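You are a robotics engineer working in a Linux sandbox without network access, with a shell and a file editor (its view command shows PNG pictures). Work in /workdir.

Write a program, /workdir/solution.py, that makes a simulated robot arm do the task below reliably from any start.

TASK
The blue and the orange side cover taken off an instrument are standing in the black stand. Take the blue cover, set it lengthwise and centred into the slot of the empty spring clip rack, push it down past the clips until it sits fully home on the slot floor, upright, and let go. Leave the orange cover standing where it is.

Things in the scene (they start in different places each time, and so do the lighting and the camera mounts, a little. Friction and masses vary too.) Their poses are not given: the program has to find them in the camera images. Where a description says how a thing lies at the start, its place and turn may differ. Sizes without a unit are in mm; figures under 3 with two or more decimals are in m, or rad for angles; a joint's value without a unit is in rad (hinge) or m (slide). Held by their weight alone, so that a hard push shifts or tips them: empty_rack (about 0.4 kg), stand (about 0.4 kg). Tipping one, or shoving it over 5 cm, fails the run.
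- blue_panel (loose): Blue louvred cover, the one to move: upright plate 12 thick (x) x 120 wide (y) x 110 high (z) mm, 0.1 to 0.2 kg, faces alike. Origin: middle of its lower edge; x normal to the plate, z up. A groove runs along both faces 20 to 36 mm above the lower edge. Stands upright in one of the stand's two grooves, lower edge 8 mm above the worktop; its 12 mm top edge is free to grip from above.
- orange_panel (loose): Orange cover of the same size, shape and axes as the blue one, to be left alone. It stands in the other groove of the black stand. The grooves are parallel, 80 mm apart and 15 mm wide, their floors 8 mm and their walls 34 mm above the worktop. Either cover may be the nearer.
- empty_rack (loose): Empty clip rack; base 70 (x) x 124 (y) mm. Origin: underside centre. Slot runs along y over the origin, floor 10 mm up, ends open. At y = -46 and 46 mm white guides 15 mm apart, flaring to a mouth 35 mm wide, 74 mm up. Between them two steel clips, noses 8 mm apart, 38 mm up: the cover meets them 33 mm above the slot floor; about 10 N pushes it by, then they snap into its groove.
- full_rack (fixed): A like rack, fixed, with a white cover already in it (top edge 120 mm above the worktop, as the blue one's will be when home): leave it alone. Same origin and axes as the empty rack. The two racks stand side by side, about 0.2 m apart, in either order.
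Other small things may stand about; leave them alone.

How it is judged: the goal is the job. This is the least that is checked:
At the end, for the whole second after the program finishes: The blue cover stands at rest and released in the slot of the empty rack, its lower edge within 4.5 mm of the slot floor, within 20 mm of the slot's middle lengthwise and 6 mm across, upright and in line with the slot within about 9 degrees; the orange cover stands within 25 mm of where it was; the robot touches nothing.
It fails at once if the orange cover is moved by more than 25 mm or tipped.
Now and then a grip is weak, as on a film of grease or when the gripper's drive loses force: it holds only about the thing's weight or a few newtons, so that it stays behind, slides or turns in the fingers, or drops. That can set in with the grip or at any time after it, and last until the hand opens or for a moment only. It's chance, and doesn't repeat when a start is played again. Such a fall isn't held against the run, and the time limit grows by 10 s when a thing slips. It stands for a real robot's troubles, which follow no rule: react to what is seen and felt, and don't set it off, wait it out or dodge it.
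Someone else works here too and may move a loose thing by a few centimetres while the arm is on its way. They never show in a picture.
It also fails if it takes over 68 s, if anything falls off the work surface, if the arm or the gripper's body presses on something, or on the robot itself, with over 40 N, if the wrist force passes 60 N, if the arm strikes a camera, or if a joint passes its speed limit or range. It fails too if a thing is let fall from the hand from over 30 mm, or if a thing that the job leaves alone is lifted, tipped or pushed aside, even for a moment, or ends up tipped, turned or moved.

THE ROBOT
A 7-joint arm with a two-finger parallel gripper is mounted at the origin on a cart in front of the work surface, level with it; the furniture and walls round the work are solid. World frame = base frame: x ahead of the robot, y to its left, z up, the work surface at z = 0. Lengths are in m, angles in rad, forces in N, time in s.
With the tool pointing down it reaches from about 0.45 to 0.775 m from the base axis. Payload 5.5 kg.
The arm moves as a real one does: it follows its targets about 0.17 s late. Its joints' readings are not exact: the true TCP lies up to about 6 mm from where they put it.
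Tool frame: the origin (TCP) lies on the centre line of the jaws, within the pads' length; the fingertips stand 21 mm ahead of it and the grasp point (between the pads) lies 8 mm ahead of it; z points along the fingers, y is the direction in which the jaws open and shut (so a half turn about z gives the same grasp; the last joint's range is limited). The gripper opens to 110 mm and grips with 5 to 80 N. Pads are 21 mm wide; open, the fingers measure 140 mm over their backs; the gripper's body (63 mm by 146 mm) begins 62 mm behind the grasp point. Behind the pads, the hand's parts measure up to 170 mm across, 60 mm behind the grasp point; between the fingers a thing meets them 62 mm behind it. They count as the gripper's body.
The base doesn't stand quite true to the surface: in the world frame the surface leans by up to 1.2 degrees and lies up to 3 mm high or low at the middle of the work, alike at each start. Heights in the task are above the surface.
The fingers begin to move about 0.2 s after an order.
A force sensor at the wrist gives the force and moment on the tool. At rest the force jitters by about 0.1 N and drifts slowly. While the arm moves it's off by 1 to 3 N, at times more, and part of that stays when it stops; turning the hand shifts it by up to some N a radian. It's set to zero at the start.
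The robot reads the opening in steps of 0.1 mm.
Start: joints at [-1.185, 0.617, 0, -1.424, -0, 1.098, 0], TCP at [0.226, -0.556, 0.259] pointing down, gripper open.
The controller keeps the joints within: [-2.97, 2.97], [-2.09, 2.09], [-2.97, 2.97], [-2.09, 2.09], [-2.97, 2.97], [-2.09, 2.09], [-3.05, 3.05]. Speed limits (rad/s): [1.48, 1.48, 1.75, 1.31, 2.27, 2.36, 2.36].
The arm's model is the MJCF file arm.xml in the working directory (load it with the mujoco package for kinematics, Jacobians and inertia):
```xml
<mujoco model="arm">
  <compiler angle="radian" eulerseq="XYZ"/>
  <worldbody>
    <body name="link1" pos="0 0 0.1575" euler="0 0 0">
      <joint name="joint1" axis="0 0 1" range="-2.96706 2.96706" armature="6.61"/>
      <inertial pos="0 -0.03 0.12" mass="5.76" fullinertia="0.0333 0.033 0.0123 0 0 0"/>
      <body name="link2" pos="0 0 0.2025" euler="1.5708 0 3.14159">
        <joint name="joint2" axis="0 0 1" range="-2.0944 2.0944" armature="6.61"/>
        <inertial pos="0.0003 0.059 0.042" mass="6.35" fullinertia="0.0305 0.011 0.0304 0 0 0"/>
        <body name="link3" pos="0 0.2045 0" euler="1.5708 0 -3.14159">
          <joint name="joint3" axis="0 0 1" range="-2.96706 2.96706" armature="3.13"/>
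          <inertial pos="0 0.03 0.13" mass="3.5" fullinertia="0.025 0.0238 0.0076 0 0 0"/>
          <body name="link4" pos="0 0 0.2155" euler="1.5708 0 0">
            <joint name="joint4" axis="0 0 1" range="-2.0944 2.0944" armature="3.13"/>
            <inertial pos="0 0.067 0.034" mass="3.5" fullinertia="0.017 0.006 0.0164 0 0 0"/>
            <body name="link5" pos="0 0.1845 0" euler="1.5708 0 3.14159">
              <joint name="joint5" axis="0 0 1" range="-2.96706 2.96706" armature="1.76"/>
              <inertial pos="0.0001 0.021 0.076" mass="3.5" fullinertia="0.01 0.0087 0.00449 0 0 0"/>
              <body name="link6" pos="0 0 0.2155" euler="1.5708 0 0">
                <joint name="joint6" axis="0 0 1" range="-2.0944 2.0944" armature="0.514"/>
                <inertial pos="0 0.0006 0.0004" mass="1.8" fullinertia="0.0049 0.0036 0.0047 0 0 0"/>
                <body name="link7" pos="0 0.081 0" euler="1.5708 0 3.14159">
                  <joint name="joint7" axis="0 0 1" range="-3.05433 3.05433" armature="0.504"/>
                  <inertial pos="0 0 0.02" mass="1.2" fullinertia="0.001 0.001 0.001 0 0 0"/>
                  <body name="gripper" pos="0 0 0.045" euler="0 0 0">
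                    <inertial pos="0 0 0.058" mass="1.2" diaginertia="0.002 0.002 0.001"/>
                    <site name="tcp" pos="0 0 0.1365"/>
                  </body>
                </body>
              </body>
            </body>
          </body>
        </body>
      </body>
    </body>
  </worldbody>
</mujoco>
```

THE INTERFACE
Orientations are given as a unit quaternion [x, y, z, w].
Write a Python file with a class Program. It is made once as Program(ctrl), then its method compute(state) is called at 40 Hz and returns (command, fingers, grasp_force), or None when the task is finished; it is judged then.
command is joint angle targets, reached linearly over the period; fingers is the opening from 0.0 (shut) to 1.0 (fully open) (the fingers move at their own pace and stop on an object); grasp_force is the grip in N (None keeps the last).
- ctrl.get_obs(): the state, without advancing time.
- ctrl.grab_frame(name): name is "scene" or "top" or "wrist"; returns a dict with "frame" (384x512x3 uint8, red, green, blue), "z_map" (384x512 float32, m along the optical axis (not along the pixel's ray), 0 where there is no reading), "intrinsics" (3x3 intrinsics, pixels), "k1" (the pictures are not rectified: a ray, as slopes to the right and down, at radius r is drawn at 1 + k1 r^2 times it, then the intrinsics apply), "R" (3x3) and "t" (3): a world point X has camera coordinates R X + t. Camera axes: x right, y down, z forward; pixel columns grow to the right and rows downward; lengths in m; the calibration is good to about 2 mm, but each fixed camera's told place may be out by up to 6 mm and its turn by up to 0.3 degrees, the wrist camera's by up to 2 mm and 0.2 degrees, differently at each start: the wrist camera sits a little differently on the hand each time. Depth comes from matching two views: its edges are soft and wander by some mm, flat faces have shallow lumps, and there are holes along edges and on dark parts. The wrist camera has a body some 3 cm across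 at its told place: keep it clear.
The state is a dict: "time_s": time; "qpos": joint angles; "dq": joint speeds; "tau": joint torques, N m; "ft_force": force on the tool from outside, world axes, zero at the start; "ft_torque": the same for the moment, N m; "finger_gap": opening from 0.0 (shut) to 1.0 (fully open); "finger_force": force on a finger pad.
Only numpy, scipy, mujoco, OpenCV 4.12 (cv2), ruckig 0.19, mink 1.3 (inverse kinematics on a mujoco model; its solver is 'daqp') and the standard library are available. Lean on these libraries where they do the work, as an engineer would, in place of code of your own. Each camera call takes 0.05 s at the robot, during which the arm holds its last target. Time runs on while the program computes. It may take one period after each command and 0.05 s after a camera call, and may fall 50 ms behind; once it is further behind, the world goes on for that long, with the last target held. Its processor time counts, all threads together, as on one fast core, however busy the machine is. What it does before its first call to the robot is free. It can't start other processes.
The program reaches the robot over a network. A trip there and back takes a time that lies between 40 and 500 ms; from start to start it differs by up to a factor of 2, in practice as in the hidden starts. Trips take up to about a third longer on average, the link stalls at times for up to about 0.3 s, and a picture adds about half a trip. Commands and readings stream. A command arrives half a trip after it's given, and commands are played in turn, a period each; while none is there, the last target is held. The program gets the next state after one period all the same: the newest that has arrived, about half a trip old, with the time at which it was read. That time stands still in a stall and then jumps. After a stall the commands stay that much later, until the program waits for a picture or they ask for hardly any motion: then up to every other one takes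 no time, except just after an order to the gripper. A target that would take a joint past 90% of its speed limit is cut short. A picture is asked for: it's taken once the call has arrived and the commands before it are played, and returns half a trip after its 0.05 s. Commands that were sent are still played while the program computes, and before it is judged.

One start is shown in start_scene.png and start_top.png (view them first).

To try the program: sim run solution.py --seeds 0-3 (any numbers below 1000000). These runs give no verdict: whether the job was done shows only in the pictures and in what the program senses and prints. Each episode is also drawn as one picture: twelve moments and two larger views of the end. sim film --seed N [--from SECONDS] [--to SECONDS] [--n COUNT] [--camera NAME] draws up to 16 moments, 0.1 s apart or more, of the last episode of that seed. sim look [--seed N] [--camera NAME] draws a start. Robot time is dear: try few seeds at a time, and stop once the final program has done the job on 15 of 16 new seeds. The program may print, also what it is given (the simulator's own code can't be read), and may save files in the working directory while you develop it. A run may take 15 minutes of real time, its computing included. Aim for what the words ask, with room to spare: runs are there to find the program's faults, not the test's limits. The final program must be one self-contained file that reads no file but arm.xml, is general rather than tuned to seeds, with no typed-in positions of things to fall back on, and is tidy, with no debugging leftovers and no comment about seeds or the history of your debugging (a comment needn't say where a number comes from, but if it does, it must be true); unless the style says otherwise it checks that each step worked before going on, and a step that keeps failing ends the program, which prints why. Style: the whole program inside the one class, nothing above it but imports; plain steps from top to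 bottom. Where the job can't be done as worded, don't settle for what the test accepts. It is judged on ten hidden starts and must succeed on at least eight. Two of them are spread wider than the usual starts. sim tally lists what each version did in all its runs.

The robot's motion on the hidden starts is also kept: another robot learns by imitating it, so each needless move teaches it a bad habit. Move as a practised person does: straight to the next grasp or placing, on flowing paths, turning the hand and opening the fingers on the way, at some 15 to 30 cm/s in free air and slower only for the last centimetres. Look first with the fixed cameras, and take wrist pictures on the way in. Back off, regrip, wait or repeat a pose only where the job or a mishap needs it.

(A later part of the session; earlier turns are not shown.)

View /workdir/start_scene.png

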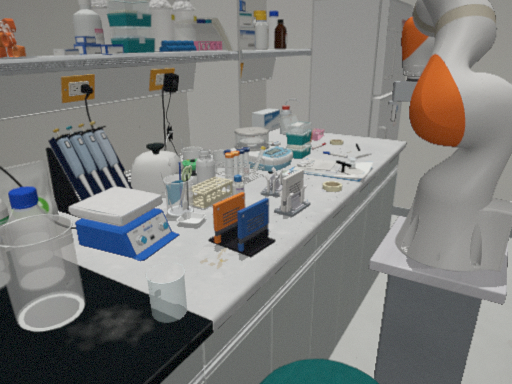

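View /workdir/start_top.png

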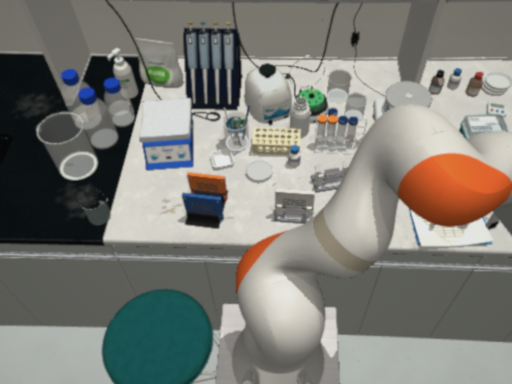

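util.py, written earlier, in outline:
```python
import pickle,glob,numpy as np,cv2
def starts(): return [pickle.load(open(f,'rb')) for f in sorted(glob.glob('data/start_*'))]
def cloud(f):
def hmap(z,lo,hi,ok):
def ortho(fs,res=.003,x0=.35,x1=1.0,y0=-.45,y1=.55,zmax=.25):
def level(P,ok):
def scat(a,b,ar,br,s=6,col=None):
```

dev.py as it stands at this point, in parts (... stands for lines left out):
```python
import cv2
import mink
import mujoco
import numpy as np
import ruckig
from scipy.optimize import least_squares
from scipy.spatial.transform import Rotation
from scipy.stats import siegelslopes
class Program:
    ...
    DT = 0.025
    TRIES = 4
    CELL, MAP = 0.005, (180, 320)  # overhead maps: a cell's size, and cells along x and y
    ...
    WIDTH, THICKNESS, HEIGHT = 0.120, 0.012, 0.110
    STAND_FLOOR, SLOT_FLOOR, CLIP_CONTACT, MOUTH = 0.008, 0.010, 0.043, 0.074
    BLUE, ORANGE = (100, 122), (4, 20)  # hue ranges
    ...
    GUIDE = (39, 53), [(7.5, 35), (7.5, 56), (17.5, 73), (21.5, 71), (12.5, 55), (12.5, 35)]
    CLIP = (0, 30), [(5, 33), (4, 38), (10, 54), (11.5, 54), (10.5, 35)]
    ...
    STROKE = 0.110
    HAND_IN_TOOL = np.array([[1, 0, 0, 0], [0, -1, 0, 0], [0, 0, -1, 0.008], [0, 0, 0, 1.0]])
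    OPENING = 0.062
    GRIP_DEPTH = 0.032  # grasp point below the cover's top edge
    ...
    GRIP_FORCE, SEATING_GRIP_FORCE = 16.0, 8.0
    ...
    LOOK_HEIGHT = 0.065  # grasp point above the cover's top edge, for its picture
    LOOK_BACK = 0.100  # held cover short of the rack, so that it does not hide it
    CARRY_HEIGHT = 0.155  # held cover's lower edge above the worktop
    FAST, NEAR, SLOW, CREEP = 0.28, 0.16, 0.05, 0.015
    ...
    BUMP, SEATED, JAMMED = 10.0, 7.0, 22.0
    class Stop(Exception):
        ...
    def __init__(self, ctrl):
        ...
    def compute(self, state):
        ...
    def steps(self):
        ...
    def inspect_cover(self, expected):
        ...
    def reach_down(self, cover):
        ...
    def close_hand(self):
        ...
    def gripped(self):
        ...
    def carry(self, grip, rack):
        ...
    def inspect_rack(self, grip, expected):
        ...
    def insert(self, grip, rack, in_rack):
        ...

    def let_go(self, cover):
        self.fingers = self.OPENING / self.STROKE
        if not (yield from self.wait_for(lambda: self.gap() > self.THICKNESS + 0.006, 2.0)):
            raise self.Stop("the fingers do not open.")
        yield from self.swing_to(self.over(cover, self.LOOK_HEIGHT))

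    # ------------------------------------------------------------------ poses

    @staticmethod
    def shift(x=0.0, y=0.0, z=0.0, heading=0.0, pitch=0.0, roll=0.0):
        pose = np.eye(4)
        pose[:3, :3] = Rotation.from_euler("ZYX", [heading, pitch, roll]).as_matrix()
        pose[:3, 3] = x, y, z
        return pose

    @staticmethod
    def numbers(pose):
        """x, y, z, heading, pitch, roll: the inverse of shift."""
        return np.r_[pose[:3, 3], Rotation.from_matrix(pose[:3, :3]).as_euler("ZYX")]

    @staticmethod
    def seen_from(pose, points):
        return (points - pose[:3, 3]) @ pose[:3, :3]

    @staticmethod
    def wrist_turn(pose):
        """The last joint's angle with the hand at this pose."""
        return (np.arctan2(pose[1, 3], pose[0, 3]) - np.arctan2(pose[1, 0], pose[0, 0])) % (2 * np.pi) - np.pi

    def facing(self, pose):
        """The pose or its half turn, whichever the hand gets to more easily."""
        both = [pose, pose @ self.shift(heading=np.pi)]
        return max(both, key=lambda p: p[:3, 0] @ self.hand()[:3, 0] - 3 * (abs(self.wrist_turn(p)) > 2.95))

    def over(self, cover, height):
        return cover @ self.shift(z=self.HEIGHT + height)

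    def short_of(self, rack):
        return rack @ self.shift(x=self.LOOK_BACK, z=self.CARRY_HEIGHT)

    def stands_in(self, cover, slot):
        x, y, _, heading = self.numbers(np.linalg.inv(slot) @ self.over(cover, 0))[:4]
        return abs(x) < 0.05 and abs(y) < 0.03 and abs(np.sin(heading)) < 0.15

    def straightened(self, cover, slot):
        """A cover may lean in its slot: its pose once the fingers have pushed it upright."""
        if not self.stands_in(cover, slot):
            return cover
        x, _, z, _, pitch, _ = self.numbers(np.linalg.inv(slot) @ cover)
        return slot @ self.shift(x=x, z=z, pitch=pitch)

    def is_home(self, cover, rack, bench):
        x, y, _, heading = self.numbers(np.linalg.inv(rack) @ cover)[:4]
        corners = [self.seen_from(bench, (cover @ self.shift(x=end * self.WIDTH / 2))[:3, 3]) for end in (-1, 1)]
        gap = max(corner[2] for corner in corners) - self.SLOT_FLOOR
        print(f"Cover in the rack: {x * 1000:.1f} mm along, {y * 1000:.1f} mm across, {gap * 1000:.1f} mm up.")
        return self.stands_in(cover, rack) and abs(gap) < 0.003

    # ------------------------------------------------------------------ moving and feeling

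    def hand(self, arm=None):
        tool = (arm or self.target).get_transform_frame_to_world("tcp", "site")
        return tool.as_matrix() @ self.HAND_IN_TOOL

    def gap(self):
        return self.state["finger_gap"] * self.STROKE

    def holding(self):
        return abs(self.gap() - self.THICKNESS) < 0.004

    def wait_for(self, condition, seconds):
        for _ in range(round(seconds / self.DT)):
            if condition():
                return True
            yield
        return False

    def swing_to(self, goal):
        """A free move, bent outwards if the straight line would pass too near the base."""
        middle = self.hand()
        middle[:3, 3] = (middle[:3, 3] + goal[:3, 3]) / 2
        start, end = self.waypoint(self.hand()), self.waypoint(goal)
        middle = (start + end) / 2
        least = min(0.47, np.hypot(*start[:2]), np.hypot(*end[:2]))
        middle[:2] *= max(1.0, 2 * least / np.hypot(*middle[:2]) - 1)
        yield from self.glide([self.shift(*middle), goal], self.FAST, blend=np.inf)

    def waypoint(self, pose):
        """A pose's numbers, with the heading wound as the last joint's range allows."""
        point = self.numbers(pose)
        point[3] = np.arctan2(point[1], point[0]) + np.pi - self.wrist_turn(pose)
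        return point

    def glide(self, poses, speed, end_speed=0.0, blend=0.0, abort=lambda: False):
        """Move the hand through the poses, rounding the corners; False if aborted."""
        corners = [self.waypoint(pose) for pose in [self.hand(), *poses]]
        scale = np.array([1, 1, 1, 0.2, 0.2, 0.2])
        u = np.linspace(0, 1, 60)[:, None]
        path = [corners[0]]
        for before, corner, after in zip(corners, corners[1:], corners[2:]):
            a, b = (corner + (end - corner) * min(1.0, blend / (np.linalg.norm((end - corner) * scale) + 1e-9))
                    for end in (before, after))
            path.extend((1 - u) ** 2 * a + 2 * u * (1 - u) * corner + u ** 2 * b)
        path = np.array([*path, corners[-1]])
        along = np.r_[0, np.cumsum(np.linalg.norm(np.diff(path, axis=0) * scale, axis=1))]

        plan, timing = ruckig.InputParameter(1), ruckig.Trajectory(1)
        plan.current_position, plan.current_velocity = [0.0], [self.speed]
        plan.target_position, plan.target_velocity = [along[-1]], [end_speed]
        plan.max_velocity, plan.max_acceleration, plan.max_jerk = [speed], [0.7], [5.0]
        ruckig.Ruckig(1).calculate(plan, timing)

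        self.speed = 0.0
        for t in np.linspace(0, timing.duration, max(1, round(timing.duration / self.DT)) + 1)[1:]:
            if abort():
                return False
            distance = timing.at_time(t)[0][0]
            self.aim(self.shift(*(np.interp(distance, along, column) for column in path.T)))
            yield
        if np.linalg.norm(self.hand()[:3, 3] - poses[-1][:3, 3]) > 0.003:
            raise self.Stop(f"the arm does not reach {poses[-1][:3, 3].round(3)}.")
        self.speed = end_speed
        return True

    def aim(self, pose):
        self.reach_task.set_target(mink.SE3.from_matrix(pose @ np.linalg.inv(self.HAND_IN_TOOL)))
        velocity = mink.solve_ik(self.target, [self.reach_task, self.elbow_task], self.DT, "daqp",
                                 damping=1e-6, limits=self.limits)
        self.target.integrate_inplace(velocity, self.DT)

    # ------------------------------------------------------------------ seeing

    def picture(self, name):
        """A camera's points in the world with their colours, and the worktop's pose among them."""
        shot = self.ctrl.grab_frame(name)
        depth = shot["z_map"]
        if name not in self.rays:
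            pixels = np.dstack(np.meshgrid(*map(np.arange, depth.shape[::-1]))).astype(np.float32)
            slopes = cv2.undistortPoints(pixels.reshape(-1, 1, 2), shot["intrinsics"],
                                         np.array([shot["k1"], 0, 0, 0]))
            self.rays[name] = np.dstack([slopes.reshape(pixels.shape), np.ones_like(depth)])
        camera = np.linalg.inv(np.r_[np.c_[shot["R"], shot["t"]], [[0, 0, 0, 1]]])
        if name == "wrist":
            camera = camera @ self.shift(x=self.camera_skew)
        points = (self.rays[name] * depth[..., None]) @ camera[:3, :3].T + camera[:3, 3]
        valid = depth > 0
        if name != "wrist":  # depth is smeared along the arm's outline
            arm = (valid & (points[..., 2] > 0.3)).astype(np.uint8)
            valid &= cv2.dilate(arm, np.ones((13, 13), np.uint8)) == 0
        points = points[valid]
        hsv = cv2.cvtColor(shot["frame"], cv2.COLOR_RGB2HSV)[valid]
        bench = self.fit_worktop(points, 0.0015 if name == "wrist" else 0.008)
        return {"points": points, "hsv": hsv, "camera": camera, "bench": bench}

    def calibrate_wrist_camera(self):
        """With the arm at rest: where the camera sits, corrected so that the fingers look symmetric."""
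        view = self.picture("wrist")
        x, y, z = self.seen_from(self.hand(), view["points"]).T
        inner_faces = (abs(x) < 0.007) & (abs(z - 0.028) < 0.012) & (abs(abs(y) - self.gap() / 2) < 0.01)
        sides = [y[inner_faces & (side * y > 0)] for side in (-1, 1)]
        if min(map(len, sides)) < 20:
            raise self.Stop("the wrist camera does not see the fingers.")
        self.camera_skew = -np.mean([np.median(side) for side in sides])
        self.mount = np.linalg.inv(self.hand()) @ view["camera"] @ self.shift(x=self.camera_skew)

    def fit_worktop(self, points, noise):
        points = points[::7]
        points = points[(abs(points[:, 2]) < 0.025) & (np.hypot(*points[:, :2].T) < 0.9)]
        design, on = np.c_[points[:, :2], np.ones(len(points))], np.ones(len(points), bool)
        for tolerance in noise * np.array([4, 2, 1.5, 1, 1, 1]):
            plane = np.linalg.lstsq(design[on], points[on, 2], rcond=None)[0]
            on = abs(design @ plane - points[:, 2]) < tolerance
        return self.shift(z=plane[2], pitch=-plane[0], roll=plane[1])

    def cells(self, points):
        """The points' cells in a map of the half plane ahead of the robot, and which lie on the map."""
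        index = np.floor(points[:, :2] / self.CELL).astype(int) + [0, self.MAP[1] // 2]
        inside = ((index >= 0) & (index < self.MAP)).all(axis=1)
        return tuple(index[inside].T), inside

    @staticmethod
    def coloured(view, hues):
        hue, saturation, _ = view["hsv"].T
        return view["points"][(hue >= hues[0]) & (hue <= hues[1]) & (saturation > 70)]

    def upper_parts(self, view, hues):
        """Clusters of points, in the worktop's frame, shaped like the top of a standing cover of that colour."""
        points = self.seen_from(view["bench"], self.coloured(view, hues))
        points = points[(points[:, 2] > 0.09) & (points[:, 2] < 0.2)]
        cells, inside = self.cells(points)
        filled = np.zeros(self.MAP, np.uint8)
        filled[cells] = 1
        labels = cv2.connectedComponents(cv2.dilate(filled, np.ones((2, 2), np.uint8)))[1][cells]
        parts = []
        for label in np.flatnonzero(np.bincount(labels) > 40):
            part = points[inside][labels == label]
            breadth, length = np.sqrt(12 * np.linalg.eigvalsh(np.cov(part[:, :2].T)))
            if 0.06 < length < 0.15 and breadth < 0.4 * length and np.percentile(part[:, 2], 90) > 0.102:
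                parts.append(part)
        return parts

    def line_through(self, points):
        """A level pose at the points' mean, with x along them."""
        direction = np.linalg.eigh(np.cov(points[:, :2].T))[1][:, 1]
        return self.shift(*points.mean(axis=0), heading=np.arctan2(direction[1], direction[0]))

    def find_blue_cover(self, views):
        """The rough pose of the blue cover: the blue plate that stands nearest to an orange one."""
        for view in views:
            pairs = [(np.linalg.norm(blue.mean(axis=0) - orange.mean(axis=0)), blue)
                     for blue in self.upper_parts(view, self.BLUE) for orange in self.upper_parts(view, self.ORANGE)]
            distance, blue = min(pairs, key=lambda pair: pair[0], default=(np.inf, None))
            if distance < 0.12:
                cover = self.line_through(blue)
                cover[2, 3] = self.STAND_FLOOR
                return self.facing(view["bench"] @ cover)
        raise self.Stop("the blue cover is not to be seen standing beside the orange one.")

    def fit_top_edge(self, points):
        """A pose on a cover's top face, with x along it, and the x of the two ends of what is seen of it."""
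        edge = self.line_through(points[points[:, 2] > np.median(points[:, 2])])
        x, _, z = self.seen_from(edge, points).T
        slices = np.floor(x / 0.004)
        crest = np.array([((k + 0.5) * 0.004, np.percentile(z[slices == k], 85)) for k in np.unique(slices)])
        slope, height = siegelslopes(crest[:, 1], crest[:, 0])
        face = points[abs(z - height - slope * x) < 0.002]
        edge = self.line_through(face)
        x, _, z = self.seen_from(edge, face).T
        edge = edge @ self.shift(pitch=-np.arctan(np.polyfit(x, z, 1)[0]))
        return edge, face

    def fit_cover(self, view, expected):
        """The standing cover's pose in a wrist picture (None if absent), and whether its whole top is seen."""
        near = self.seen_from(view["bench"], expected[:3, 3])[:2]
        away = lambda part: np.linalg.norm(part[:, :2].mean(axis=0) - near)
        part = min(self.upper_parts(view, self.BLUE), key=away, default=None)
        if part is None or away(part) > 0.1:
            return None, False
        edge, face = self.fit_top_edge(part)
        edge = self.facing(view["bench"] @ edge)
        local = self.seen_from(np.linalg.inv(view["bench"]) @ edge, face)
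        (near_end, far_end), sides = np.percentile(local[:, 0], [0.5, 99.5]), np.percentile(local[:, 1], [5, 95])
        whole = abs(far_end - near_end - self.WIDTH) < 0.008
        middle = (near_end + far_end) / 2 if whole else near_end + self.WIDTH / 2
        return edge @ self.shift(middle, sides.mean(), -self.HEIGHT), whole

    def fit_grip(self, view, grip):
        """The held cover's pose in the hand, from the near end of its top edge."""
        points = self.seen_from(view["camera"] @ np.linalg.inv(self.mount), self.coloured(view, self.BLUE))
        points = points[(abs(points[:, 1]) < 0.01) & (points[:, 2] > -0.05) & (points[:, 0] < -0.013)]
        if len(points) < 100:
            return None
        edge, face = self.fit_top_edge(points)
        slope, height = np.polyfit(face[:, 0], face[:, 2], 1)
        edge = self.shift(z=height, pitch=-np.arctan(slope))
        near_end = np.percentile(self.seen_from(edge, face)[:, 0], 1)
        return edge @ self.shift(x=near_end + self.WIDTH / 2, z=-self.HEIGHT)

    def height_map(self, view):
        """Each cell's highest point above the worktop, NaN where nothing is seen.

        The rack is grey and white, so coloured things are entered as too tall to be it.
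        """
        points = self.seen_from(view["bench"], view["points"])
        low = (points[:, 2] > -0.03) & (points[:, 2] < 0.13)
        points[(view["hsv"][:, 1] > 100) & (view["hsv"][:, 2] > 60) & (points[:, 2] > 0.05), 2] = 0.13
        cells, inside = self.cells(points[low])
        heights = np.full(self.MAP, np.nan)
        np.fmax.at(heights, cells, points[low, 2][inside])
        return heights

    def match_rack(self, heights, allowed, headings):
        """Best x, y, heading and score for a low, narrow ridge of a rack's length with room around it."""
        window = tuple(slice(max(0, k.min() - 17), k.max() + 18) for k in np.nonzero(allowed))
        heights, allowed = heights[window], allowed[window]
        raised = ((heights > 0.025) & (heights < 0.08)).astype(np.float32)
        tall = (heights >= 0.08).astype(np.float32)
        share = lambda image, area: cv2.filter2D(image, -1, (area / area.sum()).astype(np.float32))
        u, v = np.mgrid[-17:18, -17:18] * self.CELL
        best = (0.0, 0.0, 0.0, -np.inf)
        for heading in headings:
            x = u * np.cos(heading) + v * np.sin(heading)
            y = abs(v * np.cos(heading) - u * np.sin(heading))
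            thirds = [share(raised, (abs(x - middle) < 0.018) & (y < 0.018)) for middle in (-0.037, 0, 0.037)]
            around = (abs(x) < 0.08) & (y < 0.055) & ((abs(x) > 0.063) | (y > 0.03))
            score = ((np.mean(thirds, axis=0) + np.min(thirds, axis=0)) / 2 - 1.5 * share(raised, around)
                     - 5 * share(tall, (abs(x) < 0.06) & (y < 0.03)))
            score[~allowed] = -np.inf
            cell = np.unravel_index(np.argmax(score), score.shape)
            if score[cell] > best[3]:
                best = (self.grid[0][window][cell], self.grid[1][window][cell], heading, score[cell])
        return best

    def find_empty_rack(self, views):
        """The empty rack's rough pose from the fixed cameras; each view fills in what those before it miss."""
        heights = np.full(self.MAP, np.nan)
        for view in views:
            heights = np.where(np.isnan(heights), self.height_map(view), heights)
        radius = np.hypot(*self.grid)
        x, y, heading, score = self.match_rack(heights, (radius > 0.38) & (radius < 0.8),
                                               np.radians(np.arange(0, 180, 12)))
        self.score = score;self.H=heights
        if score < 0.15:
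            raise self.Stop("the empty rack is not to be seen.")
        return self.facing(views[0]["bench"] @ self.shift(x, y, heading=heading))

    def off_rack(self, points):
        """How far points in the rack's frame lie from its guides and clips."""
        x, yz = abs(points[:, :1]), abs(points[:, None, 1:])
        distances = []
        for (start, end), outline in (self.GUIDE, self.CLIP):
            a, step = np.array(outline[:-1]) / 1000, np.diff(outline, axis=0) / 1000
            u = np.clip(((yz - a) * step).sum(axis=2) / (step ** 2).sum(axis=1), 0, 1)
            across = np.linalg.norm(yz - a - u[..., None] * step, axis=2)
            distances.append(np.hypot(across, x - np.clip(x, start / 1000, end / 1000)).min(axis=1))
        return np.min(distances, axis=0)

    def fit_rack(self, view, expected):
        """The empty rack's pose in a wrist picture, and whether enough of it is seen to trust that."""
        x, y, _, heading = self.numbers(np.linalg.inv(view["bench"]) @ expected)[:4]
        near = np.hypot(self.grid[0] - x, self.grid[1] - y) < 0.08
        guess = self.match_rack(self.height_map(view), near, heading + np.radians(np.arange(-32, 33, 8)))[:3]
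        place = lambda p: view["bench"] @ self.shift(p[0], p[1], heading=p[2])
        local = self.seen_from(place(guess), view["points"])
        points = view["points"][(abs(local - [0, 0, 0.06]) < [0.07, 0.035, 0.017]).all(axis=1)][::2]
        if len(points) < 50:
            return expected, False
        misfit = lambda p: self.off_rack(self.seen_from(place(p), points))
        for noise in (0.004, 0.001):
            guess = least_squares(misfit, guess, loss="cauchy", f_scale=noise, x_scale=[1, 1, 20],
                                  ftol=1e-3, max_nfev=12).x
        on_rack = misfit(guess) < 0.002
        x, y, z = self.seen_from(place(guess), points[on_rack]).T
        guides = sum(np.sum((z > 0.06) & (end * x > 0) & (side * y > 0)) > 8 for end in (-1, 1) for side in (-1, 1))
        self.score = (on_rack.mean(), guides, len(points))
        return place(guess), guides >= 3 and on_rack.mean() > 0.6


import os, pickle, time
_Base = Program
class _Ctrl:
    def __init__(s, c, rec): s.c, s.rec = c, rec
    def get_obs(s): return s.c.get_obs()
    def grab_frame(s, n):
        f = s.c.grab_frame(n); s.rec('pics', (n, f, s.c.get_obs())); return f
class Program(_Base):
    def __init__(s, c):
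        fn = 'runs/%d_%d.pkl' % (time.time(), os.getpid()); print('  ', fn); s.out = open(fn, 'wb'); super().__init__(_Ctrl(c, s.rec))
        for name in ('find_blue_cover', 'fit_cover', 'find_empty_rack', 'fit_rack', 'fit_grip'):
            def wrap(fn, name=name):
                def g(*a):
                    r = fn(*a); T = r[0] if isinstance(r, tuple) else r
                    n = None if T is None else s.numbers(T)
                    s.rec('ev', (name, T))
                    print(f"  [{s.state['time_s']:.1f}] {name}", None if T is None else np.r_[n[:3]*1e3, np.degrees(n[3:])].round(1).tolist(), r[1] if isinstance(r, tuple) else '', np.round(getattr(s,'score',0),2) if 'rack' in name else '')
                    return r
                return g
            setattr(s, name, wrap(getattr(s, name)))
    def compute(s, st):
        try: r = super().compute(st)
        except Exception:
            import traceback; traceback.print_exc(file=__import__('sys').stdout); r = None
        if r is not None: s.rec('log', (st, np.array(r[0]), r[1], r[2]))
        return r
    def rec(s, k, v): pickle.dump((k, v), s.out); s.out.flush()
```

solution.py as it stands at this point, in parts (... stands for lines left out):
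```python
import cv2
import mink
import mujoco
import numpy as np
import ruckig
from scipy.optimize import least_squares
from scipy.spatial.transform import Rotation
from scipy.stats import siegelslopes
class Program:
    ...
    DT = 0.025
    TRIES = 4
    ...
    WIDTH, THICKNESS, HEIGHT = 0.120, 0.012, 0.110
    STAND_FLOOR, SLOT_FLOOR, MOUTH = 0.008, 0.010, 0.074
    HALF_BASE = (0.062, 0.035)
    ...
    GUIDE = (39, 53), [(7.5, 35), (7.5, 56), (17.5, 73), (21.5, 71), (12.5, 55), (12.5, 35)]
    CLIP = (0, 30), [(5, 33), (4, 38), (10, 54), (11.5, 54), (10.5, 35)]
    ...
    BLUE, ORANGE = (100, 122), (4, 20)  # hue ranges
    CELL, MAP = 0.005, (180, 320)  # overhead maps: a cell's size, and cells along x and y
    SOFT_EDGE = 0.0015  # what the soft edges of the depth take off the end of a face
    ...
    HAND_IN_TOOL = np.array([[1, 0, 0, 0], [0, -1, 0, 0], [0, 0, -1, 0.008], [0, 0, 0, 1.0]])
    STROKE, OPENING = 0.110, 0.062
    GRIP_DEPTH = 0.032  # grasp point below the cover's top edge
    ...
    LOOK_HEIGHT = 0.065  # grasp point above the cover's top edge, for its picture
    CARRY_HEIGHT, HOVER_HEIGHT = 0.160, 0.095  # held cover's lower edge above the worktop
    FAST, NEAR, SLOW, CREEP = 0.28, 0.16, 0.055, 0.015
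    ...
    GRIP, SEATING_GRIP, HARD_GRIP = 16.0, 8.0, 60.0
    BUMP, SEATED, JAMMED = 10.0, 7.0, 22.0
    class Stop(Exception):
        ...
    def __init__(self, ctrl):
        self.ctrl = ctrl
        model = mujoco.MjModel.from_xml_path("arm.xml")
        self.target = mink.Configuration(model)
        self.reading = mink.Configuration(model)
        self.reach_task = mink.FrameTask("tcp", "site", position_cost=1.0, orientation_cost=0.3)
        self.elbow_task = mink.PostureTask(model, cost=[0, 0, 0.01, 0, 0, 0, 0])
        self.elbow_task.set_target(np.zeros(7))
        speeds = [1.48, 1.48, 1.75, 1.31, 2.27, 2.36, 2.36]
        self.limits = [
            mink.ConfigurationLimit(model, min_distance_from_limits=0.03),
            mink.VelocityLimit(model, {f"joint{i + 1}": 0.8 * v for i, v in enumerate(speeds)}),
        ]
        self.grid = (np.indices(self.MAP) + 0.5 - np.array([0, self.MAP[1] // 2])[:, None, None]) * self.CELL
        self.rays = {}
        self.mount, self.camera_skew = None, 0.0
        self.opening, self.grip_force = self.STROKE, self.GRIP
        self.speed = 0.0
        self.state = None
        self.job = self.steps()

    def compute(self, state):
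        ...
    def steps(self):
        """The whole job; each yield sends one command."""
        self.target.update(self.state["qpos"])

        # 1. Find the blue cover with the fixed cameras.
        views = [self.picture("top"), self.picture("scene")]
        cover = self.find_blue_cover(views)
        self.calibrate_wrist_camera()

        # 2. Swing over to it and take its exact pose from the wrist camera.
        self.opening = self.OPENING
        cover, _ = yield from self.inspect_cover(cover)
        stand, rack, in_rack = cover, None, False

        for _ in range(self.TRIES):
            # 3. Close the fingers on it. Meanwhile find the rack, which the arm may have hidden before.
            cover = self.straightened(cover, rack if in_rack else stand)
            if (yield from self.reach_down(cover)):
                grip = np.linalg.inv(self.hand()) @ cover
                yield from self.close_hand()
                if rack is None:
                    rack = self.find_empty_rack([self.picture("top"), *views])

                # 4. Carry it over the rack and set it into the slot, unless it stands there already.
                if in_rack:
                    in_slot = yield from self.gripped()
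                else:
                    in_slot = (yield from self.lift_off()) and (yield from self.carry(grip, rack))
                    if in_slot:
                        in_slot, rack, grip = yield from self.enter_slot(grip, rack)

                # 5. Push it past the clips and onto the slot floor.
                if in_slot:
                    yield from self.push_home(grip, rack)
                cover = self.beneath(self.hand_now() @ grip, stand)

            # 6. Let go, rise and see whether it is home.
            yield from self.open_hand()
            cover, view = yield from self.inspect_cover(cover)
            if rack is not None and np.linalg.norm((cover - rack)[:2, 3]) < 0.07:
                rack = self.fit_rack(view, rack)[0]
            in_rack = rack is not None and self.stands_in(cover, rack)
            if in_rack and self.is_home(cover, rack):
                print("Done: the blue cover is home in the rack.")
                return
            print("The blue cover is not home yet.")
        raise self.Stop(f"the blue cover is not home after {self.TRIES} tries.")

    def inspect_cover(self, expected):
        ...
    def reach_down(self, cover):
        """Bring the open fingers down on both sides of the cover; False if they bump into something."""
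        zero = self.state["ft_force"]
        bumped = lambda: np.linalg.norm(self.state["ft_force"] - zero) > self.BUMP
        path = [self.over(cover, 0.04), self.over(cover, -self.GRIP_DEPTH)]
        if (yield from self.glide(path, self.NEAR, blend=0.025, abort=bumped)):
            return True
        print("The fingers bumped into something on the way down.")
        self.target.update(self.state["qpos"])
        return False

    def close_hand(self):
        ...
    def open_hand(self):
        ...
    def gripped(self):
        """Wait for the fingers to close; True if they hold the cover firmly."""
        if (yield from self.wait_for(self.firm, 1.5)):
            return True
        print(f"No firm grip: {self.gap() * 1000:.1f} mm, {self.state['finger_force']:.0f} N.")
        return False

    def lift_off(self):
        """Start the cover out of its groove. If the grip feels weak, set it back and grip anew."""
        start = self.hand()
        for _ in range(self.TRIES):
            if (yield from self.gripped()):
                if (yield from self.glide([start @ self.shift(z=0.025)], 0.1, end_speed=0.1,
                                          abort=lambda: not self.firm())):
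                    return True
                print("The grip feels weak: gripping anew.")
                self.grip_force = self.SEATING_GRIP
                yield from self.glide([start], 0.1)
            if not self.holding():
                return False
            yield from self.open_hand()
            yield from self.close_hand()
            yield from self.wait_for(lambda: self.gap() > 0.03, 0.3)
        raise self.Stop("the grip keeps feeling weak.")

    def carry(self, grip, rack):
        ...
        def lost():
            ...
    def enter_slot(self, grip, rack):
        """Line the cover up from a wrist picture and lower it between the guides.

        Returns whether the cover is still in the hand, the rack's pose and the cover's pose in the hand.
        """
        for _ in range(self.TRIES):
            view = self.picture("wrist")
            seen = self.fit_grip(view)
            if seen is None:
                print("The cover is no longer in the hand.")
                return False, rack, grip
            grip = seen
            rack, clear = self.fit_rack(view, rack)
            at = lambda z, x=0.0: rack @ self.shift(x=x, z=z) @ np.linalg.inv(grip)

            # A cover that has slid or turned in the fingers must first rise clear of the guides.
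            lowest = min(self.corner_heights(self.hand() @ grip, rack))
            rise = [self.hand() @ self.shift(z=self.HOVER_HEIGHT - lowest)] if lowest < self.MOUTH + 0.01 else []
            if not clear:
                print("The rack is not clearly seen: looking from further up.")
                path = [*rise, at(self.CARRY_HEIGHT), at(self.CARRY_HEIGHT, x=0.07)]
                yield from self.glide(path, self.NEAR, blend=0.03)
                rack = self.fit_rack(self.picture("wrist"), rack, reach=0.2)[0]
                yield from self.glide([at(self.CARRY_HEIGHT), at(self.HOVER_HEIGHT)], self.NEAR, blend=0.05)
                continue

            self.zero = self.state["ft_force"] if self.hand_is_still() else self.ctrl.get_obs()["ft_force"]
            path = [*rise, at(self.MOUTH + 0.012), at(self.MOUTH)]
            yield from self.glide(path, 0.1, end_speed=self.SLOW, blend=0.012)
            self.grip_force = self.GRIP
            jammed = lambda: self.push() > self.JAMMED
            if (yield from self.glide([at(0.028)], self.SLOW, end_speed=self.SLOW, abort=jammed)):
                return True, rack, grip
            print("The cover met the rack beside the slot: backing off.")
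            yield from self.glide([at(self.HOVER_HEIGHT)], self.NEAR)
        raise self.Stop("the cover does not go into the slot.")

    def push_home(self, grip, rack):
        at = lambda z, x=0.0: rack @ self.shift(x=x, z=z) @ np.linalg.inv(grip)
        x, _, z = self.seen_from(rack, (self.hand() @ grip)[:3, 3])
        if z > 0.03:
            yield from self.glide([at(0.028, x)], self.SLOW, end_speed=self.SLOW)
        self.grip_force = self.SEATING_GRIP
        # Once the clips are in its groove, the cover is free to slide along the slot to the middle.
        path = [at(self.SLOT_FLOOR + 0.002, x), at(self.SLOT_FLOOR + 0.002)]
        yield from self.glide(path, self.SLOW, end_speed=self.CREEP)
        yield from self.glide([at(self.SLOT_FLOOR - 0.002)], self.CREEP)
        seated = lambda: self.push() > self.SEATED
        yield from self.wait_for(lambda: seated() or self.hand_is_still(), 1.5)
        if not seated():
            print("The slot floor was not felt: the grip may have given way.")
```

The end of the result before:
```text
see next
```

```bash
cd /workdir; python - <<'E'
s=open('solution.py').read()
def rep(a,b):
    global s
    assert s.count(a)==1,(a,s.count(a));s=s.replace(a,b)
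rep('''                cover = self.beneath(self.hand_now() @ grip, stand)
''','''                cover = self.hand_now() @ grip
                cover[2, 3] = stand[2, 3]
''')
rep('''        zero = self.state["ft_force"]
        bumped = lambda: np.linalg.norm(self.state["ft_force"] - zero) > self.BUMP
        path = [self.over(cover, 0.04), self.over(cover, -self.GRIP_DEPTH)]
''','''        bumped = lambda: np.linalg.norm(self.contact()) > self.BUMP
        height = self.seen_from(cover, self.hand()[:3, 3])[2] - self.HEIGHT
        path = [self.over(cover, np.clip(height - 0.01, 0.025, 0.04)), self.over(cover, -self.GRIP_DEPTH)]
''')
rep('''        self.target.update(self.state["qpos"])
        return False
''','''        return False
''')
rep('''        if (yield from self.wait_for(self.firm, 1.5)):
''','''        yield from self.wait_for(lambda: self.gap() < self.THICKNESS + 0.002, 2.5)
        if (yield from self.wait_for(self.firm, 0.4)):
''')
rep('''                print("The grip feels weak: gripping anew.")
                self.grip_force = self.SEATING_GRIP
                yield from self.glide([start], 0.1)
            if not self.holding():
                return False
''','''                print("The grip feels weak.")
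            if not self.holding():
                return False
            yield from self.glide([start], 0.1)
''')
rep('''            yield from self.wait_for(lambda: self.gap() > 0.03, 0.3)
''','')
rep('''            self.zero = self.state["ft_force"] if self.hand_is_still() else self.ctrl.get_obs()["ft_force"]
''','')
rep("self.push() > self.JAMMED","self.contact()[2] > self.JAMMED")
rep("self.push() > self.SEATED","self.contact()[2] > self.SEATED")
rep("self.hand_is_still()","self.arrived()")
rep("        self.speed = 0.0\n","        self.speed = 0.0\n        self.free_force = np.zeros(3)\n")
s+='''
    # ------------------------------------------------------------------ poses

    @staticmethod
    def shift(x=0.0, y=0.0, z=0.0, heading=0.0, pitch=0.0, roll=0.0):
        pose = np.eye(4)
        pose[:3, :3] = Rotation.from_euler("ZYX", [heading, pitch, roll]).as_matrix()
        pose[:3, 3] = x, y, z
        return pose

    @staticmethod
    def numbers(pose):
        """x, y, z, heading, pitch, roll: the inverse of shift."""
        return np.r_[pose[:3, 3], Rotation.from_matrix(pose[:3, :3]).as_euler("ZYX")]

    @staticmethod
    def seen_from(pose, points):
        return (points - pose[:3, 3]) @ pose[:3, :3]

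    @staticmethod
    def wrist_turn(pose):
        """The last joint's angle with the hand at this pose."""
        return (np.arctan2(pose[1, 3], pose[0, 3]) - np.arctan2(pose[1, 0], pose[0, 0])) % (2 * np.pi) - np.pi

    def facing(self, pose, limit=3.0):
        """The pose or its half turn: the nearer one for the hand, unless the last joint would pass the limit."""
        both = [pose, pose @ self.shift(heading=np.pi)]
        return max(both, key=lambda p: p[:3, 0] @ self.hand()[:3, 0] - 3 * (abs(self.wrist_turn(p)) > limit))

    def over(self, cover, height):
        return cover @ self.shift(z=self.HEIGHT + height)

    def corner_heights(self, cover, rack):
        """Heights of the cover's two lower corners above the worktop."""
        return [self.seen_from(rack, cover[:3, 3] + end * self.WIDTH / 2 * cover[:3, 0])[2] for end in (-1, 1)]

    def stands_in(self, cover, slot):
        x, y, _, heading = self.numbers(np.linalg.inv(slot) @ self.over(cover, 0))[:4]
        return abs(x) < 0.06 and abs(y) < 0.025 and abs(heading) < 0.15

    def straightened(self, cover, slot):
        """A cover may lean in its slot: its pose once the fingers have pushed it upright."""
        if not self.stands_in(cover, slot):
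            return cover
        x, _, z, _, pitch, _ = self.numbers(np.linalg.inv(slot) @ cover)
        return slot @ self.shift(x=x, z=z, pitch=pitch)

    def is_home(self, cover, rack):
        x, y, _ = self.seen_from(rack, self.over(cover, 0)[:3, 3])
        gap = max(self.corner_heights(cover, rack)) - self.SLOT_FLOOR
        print(f"The cover is {x * 1000:.1f} mm along the slot, {y * 1000:.1f} mm across, {gap * 1000:.1f} mm up.")
        return abs(x) < 0.006 and abs(y) < 0.01 and gap < 0.003

    # ------------------------------------------------------------------ feeling and moving

    def hand(self, arm=None):
        """The hand's commanded pose, or its pose on the given arm."""
        tool = (arm or self.target).get_transform_frame_to_world("tcp", "site")
        return tool.as_matrix() @ self.HAND_IN_TOOL

    def hand_now(self):
        self.reading.update(self.state["qpos"])
        return self.hand(self.reading)

    def arrived(self):
        return np.linalg.norm((self.hand_now() - self.hand())[:3, 3]) < 0.0003

    def contact(self):
        return self.state["ft_force"] - self.free_force

    def gap(self):
        return self.state["finger_gap"] * self.STROKE

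    def holding(self):
        return abs(self.gap() - self.THICKNESS) < 0.005

    def firm(self):
        return self.holding() and self.state["finger_force"] > 0.75 * self.GRIP

    def wait_for(self, condition, seconds):
        for _ in range(round(seconds / self.DT)):
            if condition():
                return True
            yield
        return False

    def waypoint(self, pose):
        """A pose's numbers, with the heading wound as the last joint's range allows."""
        point = self.numbers(pose)
        point[3] = np.arctan2(point[1], point[0]) + np.pi - self.wrist_turn(pose)
        return point

    def swing_to(self, goal):
        """A free move, bent outwards where the straight line would pass too near the base."""
        start, end = self.waypoint(self.hand()), self.waypoint(goal)
        middle = (start + end) / 2
        least = min(0.47, np.hypot(*start[:2]), np.hypot(*end[:2]))
        middle[:2] *= max(1.0, 2 * least / np.hypot(*middle[:2]) - 1)
        yield from self.glide([self.shift(*middle), goal], self.FAST, blend=np.inf)

    def glide(self, poses, speed, end_speed=0.0, blend=0.0, abort=lambda: False):
        """Move the hand through the poses, rounding the corners; False if aborted."""
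        corners = np.array([self.waypoint(pose) for pose in [self.hand(), *poses]])
        lengths = lambda points: np.linalg.norm(np.diff(points, axis=0) * [1, 1, 1, 0.2, 0.2, 0.2], axis=1)
        legs, u = lengths(corners) + 1e-9, np.linspace(0, 1, 60)[:, None]
        path = [corners[0]]
        for i in range(1, len(corners) - 1):
            a, b = (corners[i] + (corners[j] - corners[i])
                    * min(blend / legs[min(i, j)], 1.0 if j in (0, len(corners) - 1) else 0.5) for j in (i - 1, i + 1))
            path.extend((1 - u) ** 2 * a + 2 * u * (1 - u) * corners[i] + u ** 2 * b)
        path = np.array([*path, corners[-1]])
        along = np.r_[0, np.cumsum(lengths(path))]

        # On a short path the speeds at its two ends must be within reach of each other.
        change = np.sqrt(0.1 * along[-1])
        start_speed = min(self.speed, end_speed + change) if along[-1] < 0.005 else self.speed
        end_speed = min(end_speed, start_speed + change) if along[-1] < 0.005 else end_speed
        plan, timing = ruckig.InputParameter(1), ruckig.Trajectory(1)
        plan.current_position, plan.current_velocity = [0.0], [start_speed]
        plan.target_position, plan.target_velocity = [along[-1]], [end_speed]
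        plan.max_velocity, plan.max_acceleration, plan.max_jerk = [speed], [0.7], [5.0]
        ruckig.Ruckig(1).calculate(plan, timing)

        self.speed = 0.0
        for t in np.linspace(0, timing.duration, max(1, round(timing.duration / self.DT)) + 1)[1:]:
            if abort():
                return False
            distance = timing.at_time(t)[0][0]
            self.aim(self.shift(*(np.interp(distance, along, column) for column in path.T)))
            yield
        if np.linalg.norm((self.hand() - poses[-1])[:3, 3]) > 0.003:
            raise self.Stop(f"the arm does not reach {poses[-1][:3, 3].round(3)}.")
        self.speed = end_speed
        return True

    def aim(self, pose):
        self.reach_task.set_target(mink.SE3.from_matrix(pose @ np.linalg.inv(self.HAND_IN_TOOL)))
        velocity = mink.solve_ik(self.target, [self.reach_task, self.elbow_task], self.DT, "daqp",
                                 damping=1e-6, limits=self.limits)
        self.target.integrate_inplace(velocity, self.DT)

    # ------------------------------------------------------------------ seeing

    def picture(self, name):
        """A camera's points in the world with their colours, and the worktop's pose among them."""
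        shot = self.ctrl.grab_frame(name)
        self.state = self.ctrl.get_obs()
        depth = shot["z_map"]
        if name not in self.rays:
            pixels = np.dstack(np.meshgrid(*map(np.arange, depth.shape[::-1]))).astype(np.float32)
            slopes = cv2.undistortPoints(pixels.reshape(-1, 1, 2), shot["intrinsics"],
                                         np.array([shot["k1"], 0, 0, 0]))
            self.rays[name] = np.dstack([slopes.reshape(pixels.shape), np.ones_like(depth)])
        camera = np.linalg.inv(np.r_[np.c_[shot["R"], shot["t"]], [[0, 0, 0, 1]]])
        if name == "wrist":
            camera = camera @ self.shift(x=self.camera_skew)
            self.free_force = self.state["ft_force"]
        points = (self.rays[name] * depth[..., None]) @ camera[:3, :3].T + camera[:3, 3]
        valid = depth > 0
        if name != "wrist":  # depth is smeared along the arm's outline
            arm = (valid & (points[..., 2] > 0.3)).astype(np.uint8)
            valid &= cv2.dilate(arm, np.ones((13, 13), np.uint8)) == 0
        step = cv2.dilate(np.where(valid, points[..., 2], -1), np.ones((5, 5), np.uint8)) - points[..., 2]
        points = points[valid]
        return {"points": points, "hsv": cv2.cvtColor(shot["frame"], cv2.COLOR_RGB2HSV)[valid],
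                "below_neighbours": step[valid], "camera": camera,
                "bench": self.fit_worktop(points, 0.0015 if name == "wrist" else 0.008)}

    def calibrate_wrist_camera(self):
        """With the arm at rest: where the camera sits, corrected so that the fingers look symmetric."""
        view = self.picture("wrist")
        x, y, z = self.seen_from(self.hand(), view["points"]).T
        inner_faces = (abs(x) < 0.007) & (abs(z - 0.028) < 0.012) & (abs(abs(y) - self.gap() / 2) < 0.01)
        sides = [y[inner_faces & (side * y > 0)] for side in (-1, 1)]
        if min(map(len, sides)) < 20:
            raise self.Stop("the wrist camera does not see the fingers.")
        self.camera_skew = -np.mean([np.median(side) for side in sides])
        self.mount = np.linalg.inv(self.hand()) @ view["camera"] @ self.shift(x=self.camera_skew)

    def fit_worktop(self, points, noise):
        points = points[::7]
        points = points[(abs(points[:, 2]) < 0.025) & (np.hypot(*points[:, :2].T) < 0.9)]
        design, on = np.c_[points[:, :2], np.ones(len(points))], np.ones(len(points), bool)
        for tolerance in noise * np.array([4, 2, 1.5, 1, 1, 1]):
            plane = np.linalg.lstsq(design[on], points[on, 2], rcond=None)[0]
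            on = abs(design @ plane - points[:, 2]) < tolerance
        return self.shift(z=plane[2], pitch=-plane[0], roll=plane[1])

    def cells(self, points):
        """The points' cells in a map of the half plane ahead of the robot, and which lie on the map."""
        index = np.floor(points[:, :2] / self.CELL).astype(int) + [0, self.MAP[1] // 2]
        inside = ((index >= 0) & (index < self.MAP)).all(axis=1)
        return tuple(index[inside].T), inside

    # ------------------------------------------------------------------ seeing the covers

    @staticmethod
    def coloured(view, hues):
        hue, saturation, _ = view["hsv"].T
        return view["points"][(hue >= hues[0]) & (hue <= hues[1]) & (saturation > 70)]

    def upper_parts(self, view, hues):
        """Clusters of points, in the worktop's frame, shaped like the top of a standing cover of that colour."""
        points = self.seen_from(view["bench"], self.coloured(view, hues))
        points = points[(points[:, 2] > 0.09) & (points[:, 2] < 0.2)]
        cells, inside = self.cells(points)
        filled = np.zeros(self.MAP, np.uint8)
        filled[cells] = 1
        labels = cv2.connectedComponents(cv2.dilate(filled, np.ones((2, 2), np.uint8)))[1][cells]
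        parts = []
        for label in np.flatnonzero(np.bincount(labels) > 40):
            part = points[inside][labels == label]
            breadth, length = np.sqrt(12 * np.linalg.eigvalsh(np.cov(part[:, :2].T)))
            if 0.05 < length < 0.15 and breadth < 0.4 * length and np.percentile(part[:, 2], 90) > 0.102:
                parts.append(part)
        return parts

    def line_through(self, points):
        """A level pose at the points' mean, with x along them."""
        direction = np.linalg.eigh(np.cov(points[:, :2].T))[1][:, 1]
        return self.shift(*points.mean(axis=0), heading=np.arctan2(direction[1], direction[0]))

    def find_blue_cover(self, views):
        """The blue cover's rough pose: the blue plate that stands nearest to an orange one."""
        for view in views:
            oranges = self.upper_parts(view, self.ORANGE)
            pairs = [(np.linalg.norm(blue.mean(axis=0) - orange.mean(axis=0)), blue)
                     for blue in self.upper_parts(view, self.BLUE) for orange in oranges]
            distance, blue = min(pairs, key=lambda pair: pair[0], default=(np.inf, None))
            if distance < 0.12:
                cover = self.line_through(blue)
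                cover[2, 3] = self.STAND_FLOOR
                return self.facing(view["bench"] @ cover, limit=2.85)
        raise self.Stop("the blue cover is not to be seen standing; lying flat it is too wide for the fingers.")

    def top_face(self, points):
        """Those of an upright cover's points that lie on its top face."""
        x, _, z = self.seen_from(self.line_through(points), points).T
        slices = np.floor(x / 0.004)
        crest = np.array([((k + 0.5) * 0.004, np.percentile(z[slices == k], 85)) for k in np.unique(slices)])
        slope, height = siegelslopes(crest[:, 1], crest[:, 0])
        return points[abs(z - height - slope * x) < 0.002]

    def cover_under(self, edge, face):
        """The cover's pose from a level pose along its top face, and how much of that face is seen."""
        x, _, z = self.seen_from(edge, face).T
        slope, height = np.polyfit(x, z, 1)
        edge = edge @ self.shift(z=height, pitch=-np.arctan(slope))
        near, far = np.percentile(self.seen_from(edge, face)[:, 0], [0.5, 99.5]) + [-self.SOFT_EDGE, self.SOFT_EDGE]
        # The hand may hide the far end.
        middle = (near + far) / 2 if far - near > self.WIDTH - 0.003 else near + self.WIDTH / 2
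        return edge @ self.shift(x=middle, z=-self.HEIGHT), far - near

    def fit_cover(self, view, expected):
        """The standing cover's pose in a wrist picture (None if absent), and whether it is clearly seen."""
        bench = view["bench"]
        away = lambda part: np.linalg.norm((part.mean(axis=0) - self.seen_from(bench, expected[:3, 3]))[:2])
        part = min(self.upper_parts(view, self.BLUE), key=away, default=None)
        if part is None or away(part) > 0.15:
            return None, False
        face = self.top_face(part)
        edge = np.linalg.inv(bench) @ self.facing(bench @ self.line_through(face))
        edge = edge @ self.shift(y=np.percentile(self.seen_from(edge, face)[:, 1], [5, 95]).mean())
        cover, length = self.cover_under(edge, face)
        in_line = (bench @ edge)[:3, 0] @ self.hand()[:3, 0] > 0.9 and away(part) < 0.05
        return bench @ cover, abs(length - self.WIDTH) < 0.006 or (in_line and 0.07 < length < self.WIDTH)

    def fit_grip(self, view):
        """The held cover's pose in the hand, from the near end of its top edge; None if it is not there."""
        points = self.seen_from(view["camera"] @ np.linalg.inv(self.mount), self.coloured(view, self.BLUE))
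        points = points[(abs(points[:, 1]) < 0.008) & (points[:, 2] > -0.04) & (points[:, 0] < -0.013)]
        if len(points) < 100 or not self.holding():
            return None
        return self.cover_under(np.eye(4), self.top_face(points))[0]

    # ------------------------------------------------------------------ seeing the rack

    def height_map(self, view, ceiling):
        """Each cell's highest point between the worktop and the ceiling, NaN where nothing is seen.

        The rack is grey and white, so coloured things are entered as too tall to be it.
        """
        points = self.seen_from(view["bench"], view["points"])
        low = (points[:, 2] > -0.03) & (points[:, 2] < ceiling)
        points[(view["hsv"][:, 1] > 100) & (view["hsv"][:, 2] > 60) & (points[:, 2] > 0.05), 2] = 0.13
        cells, inside = self.cells(points[low])
        heights = np.full(self.MAP, np.nan)
        np.fmax.at(heights, cells, points[low, 2][inside])
        return heights

    def search(self, heights, allowed, headings, score):
        """The x, y and heading with the best score, and that score.

        score(heights, x, y, share) rates every cell at once: x and y are offsets in the turned rack's
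        frame, and share(cells, area) is the share of an area of those offsets that the cells fill.
        """
        window = tuple(slice(max(0, k.min() - 17), k.max() + 18) for k in np.nonzero(allowed))
        share = lambda cells, area: cv2.filter2D(cells.astype(np.float32), -1, (area / area.sum()).astype(np.float32))
        u, v = np.mgrid[-17:18, -17:18] * self.CELL
        best, top = None, -np.inf
        for heading in headings:
            x, y = u * np.cos(heading) + v * np.sin(heading), v * np.cos(heading) - u * np.sin(heading)
            scores = np.where(allowed[window], score(heights[window], x, y, share), -np.inf)
            cell = np.unravel_index(np.argmax(scores), scores.shape)
            if scores[cell] > top:
                best, top = (self.grid[0][window][cell], self.grid[1][window][cell], heading), scores[cell]
        return best, top

    def find_empty_rack(self, views):
        """The empty rack's rough pose. From afar it is a low, narrow ridge with room around it."""
        def ridge(heights, x, y, share):
            raised, tall = (heights > 0.025) & (heights < 0.08), heights >= 0.08
            thirds = [share(raised, (abs(x - middle) < 0.018) & (abs(y) < 0.018)) for middle in (-0.037, 0, 0.037)]
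            around = (abs(x) < 0.08) & (abs(y) < 0.055) & ((abs(x) > 0.063) | (abs(y) > 0.03))
            return ((np.mean(thirds, axis=0) + np.min(thirds, axis=0)) / 2 - 1.5 * share(raised, around)
                    - 5 * share(tall, (abs(x) < 0.06) & (abs(y) < 0.03)))

        heights = np.full(self.MAP, np.nan)
        for view in views:  # each view fills in what those before it miss
            heights = np.where(np.isnan(heights), self.height_map(view, 0.13), heights)
        radius = np.hypot(*self.grid)
        (x, y, heading), score = self.search(heights, (radius > 0.38) & (radius < 0.78),
                                             np.radians(np.arange(0, 180, 12)), ridge)
        self.score = score;self.dbg=(heights,ridge)
        if score < 0.15:
            raise self.Stop("the empty rack is not to be seen.")
        return self.facing(views[0]["bench"] @ self.shift(x, y, heading=heading), limit=2.7)

    def off_rack(self, points):
        """How far points in the rack's frame lie from its guides and clips."""
        x, yz = abs(points[:, :1]), abs(points[:, None, 1:])
        distances = []
        for (start, end), outline in (self.GUIDE, self.CLIP):
            a, step = np.array(outline[:-1]) / 1000, np.diff(outline, axis=0) / 1000
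            u = np.clip(((yz - a) * step).sum(axis=2) / (step ** 2).sum(axis=1), 0, 1)
            across = np.linalg.norm(yz - a - u[..., None] * step, axis=2)
            distances.append(np.hypot(across, x - np.clip(x, start / 1000, end / 1000)).min(axis=1))
        return np.min(distances, axis=0)

    def fit_rack(self, view, expected, reach=0.07):
        """The rack's pose in a wrist picture, and whether it is clearly seen (if not, the pose stays as expected).

        The cover hides the middle of the rack, so this goes by the rim of the base and the guides.
        """
        def plate(heights, x, y, share):
            base = (abs(x) < self.HALF_BASE[0]) & (abs(y) < self.HALF_BASE[1])
            around = (abs(x) < self.HALF_BASE[0] + 0.012) & (abs(y) < self.HALF_BASE[1] + 0.012) & ~base
            guides = (abs(abs(x) - 0.046) < 0.008) & (abs(abs(y) - 0.016) < 0.007)
            flat, low = heights < 0.005, (heights > 0.007) & (heights < 0.017)
            return (share(low, base) - 2 * share(flat, base) + 0.5 * share(flat, around)
                    + 0.5 * share((heights > 0.055) & (heights < 0.08), guides))

        bench = view["bench"]
        place = lambda p: bench @ self.shift(p[0], p[1], heading=p[2])
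        x, y, _, heading = self.numbers(np.linalg.inv(bench) @ expected)[:4]
        guess, _ = self.search(self.height_map(view, 0.08), np.hypot(self.grid[0] - x, self.grid[1] - y) < reach,
                               heading + np.radians(np.arange(-36, 37, 4)), plate)

        off_rim = lambda local: (abs(local[:, :2]) - self.HALF_BASE).max(axis=1)
        local = self.seen_from(place(guess), view["points"])
        smeared = view["below_neighbours"] > 0.012
        rim = view["points"][(abs(local[:, 2] - 0.005) < 0.002) & (abs(off_rim(local)) < 0.01) & ~smeared]
        upper = view["points"][(abs(local - [0, 0, 0.06]) < [0.065, 0.03, 0.017]).all(axis=1)
                               & (view["below_neighbours"] < 0.025)][::2]
        if len(rim) < 40 or len(upper) < 20:
            return expected, False
        misfit = lambda p: np.r_[off_rim(self.seen_from(place(p), rim)), self.off_rack(self.seen_from(place(p), upper))]
        for noise in (0.003, 0.001):
            guess = least_squares(misfit, guess, loss="cauchy", f_scale=noise, x_scale=[1, 1, 20],
                                  ftol=1e-3, max_nfev=12).x
        fits = abs(misfit(guess)) < 0.002
        self.score = (fits[:len(rim)].mean(), fits[len(rim):].mean(), len(rim), len(upper), _)
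        clear = fits[:len(rim)].mean() > 0.6 and fits[len(rim):].mean() > 0.6
        return (place(guess), True) if clear else (expected, False)
'''
open('solution.py','w').write(s)
E
cat > t3.py <<'E'
from util import *
from solution import Program
import time,sys
class C:
    def grab_frame(s,n): return s.f
    def get_obs(s): return s.o
def fm(p,T): n=p.numbers(T);return np.r_[n[:3]*1e3,np.degrees(n[3:])].round(1)
def pic(p,x): p.ctrl.f=x[1];p.ctrl.o=x[2];p.target.update(x[2]['qpos']);return p.picture(x[0])
def setup(r):
    p=Program(C());w=[x for x in r['pics'] if x[0]=='wrist'][0];pic(p,w);p.calibrate_wrist_camera();return p
if __name__=='__main__':
  rng=np.random.default_rng(0)
  for fn in sorted(glob.glob('runs/*'))[1:]:
    r=load(fn);p=setup(r);old=[e for e in r['ev'] if e[0]=='fit_rack'][0]
    print(fn,fm(p,old[1]))
    for x in r['pics']:
        if x[3]>=old[2]:
            v=pic(p,x);t=time.process_time();T,ok=p.fit_rack(v,old[1]@p.shift(*rng.uniform(-.03,.03,2),heading=rng.uniform(-.3,.3)))
            print('   ',fm(p,np.linalg.inv(old[1])@T)[[0,1,3]],ok,np.round(p.score,2),round(time.process_time()-t,2), fm(p,p.fit_grip(v)) if p.holding() else fm(p,np.linalg.inv(T)@p.fit_cover(v,T)[0]))
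E
python t3.py
```

```text
runs/1799222261_1574.pkl [ 442.3 -168.4    4.3  104.7    0.7   -0.5]
    [ 0.2  0.1 -0.2] True [  0.93   0.87 196.   723.     1.26] 0.47 [ -0.5   0.  -77.9   0.   -0.    0. ]
    [-0.1 -0.8  0.1] True [  0.99   0.82 249.   573.     1.2 ] 0.46 [-1.1  0.1 10.1 -0.1  0.   0. ]
runs/1799222261_1575.pkl [479.4  60.7   1.6  75.5   0.3  -0.7]
    [-0.1  0.1  0.1] True [  0.99   0.86 253.   855.     1.24] 0.57 [ -0.9   0.  -78.    0.   -0.1   0. ]
    [-0.5 -0.1  0.1] True [  0.99   0.81 263.   572.     1.2 ] 0.43 [-1.6 -0.2 10.  -0.1  0.  -0. ]
runs/1799222261_1580.pkl [ 562.9 -275.9    6.   109.5    0.9   -0.2]
    [ 0.5  0.2 -0.4] True [  0.95   0.85 185.   666.     1.19] 0.57 [ -0.3   0.  -77.9   0.   -0.1   0. ]
    [-13.2  -0.7   0.4] True [  0.82   0.71 408.   660.     1.21] 0.46 [11.6  1.8  9.  -0.5 -1.2 -0. ]
runs/1799222261_1581.pkl [596.4 -48.7   2.3  82.1   0.4  -0.8]
    [-0.4  0.  -0.2] True [  0.83   0.88 175.   692.     1.07] 0.46 [ -1.1   0.  -77.5   0.    0.    0. ]
    [-0.  -0.4 -0.1] True [  1.     0.82 272.   580.     1.2 ] 0.43 [-0.9  0.3 10.7  0.  -0.   0. ]
runs/1799222287_1636.pkl [ 632.9 -265.8    7.1  108.9    0.8   -0.4]
    [ 0.3  0.2 -0.4] True [  0.94   0.87 242.   765.     1.22] 0.48 [ -0.4   0.  -78.5   0.   -0.1   0. ]
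    [-0.4 -0.4  1. ] True [  0.79   0.67 336.   572.     1.23] 0.43 [-1.2  1.1  9.  -0.7 -1.9 -0. ]
runs/1799222288_1639.pkl [545.3 -67.4   3.9  84.8   0.5  -0.6]
    [-0.4 -0.   0.4] True [  0.97   0.86 211.   692.     1.18] 0.51 [ -0.1   0.  -78.4   0.    0.1   0. ]
    [-0.9 -0.2  0.1] True [  0.98   0.76 251.   568.     1.19] 0.46 [-0.5 -0.3  9.6 -0.3  0.1 -0. ]
runs/1799222302_1655.pkl [ 520.  -129.6    5.1   73.3    0.4   -0.8]
    [-0.1 -0.3 -1.3] True [  0.93   0.85 230.   688.     1.19] 0.44 [ -0.9   0.  -77.9   0.   -0.1   0. ]
    [-1.1 -0.4 -0.2] True [  0.99   0.83 258.   637.     1.2 ] 0.48 [ 0.5  0.4 10.2  0.2  0.1  0. ]
runs/1799222302_1658.pkl [ 618.9 -288.5    7.6  110.7    0.7   -0.3]
    [ 0.1  0.1 -0.4] True [  0.93   0.86 208.   729.     1.22] 0.51 [ -0.3   0.  -78.1   0.   -0.1   0. ]
    [ 0.6 -0.4  0.7] True [  0.7    0.64 446.   588.     1.19] 0.49 [-2.1  1.1  8.5 -0.6 -2.   0. ]
```

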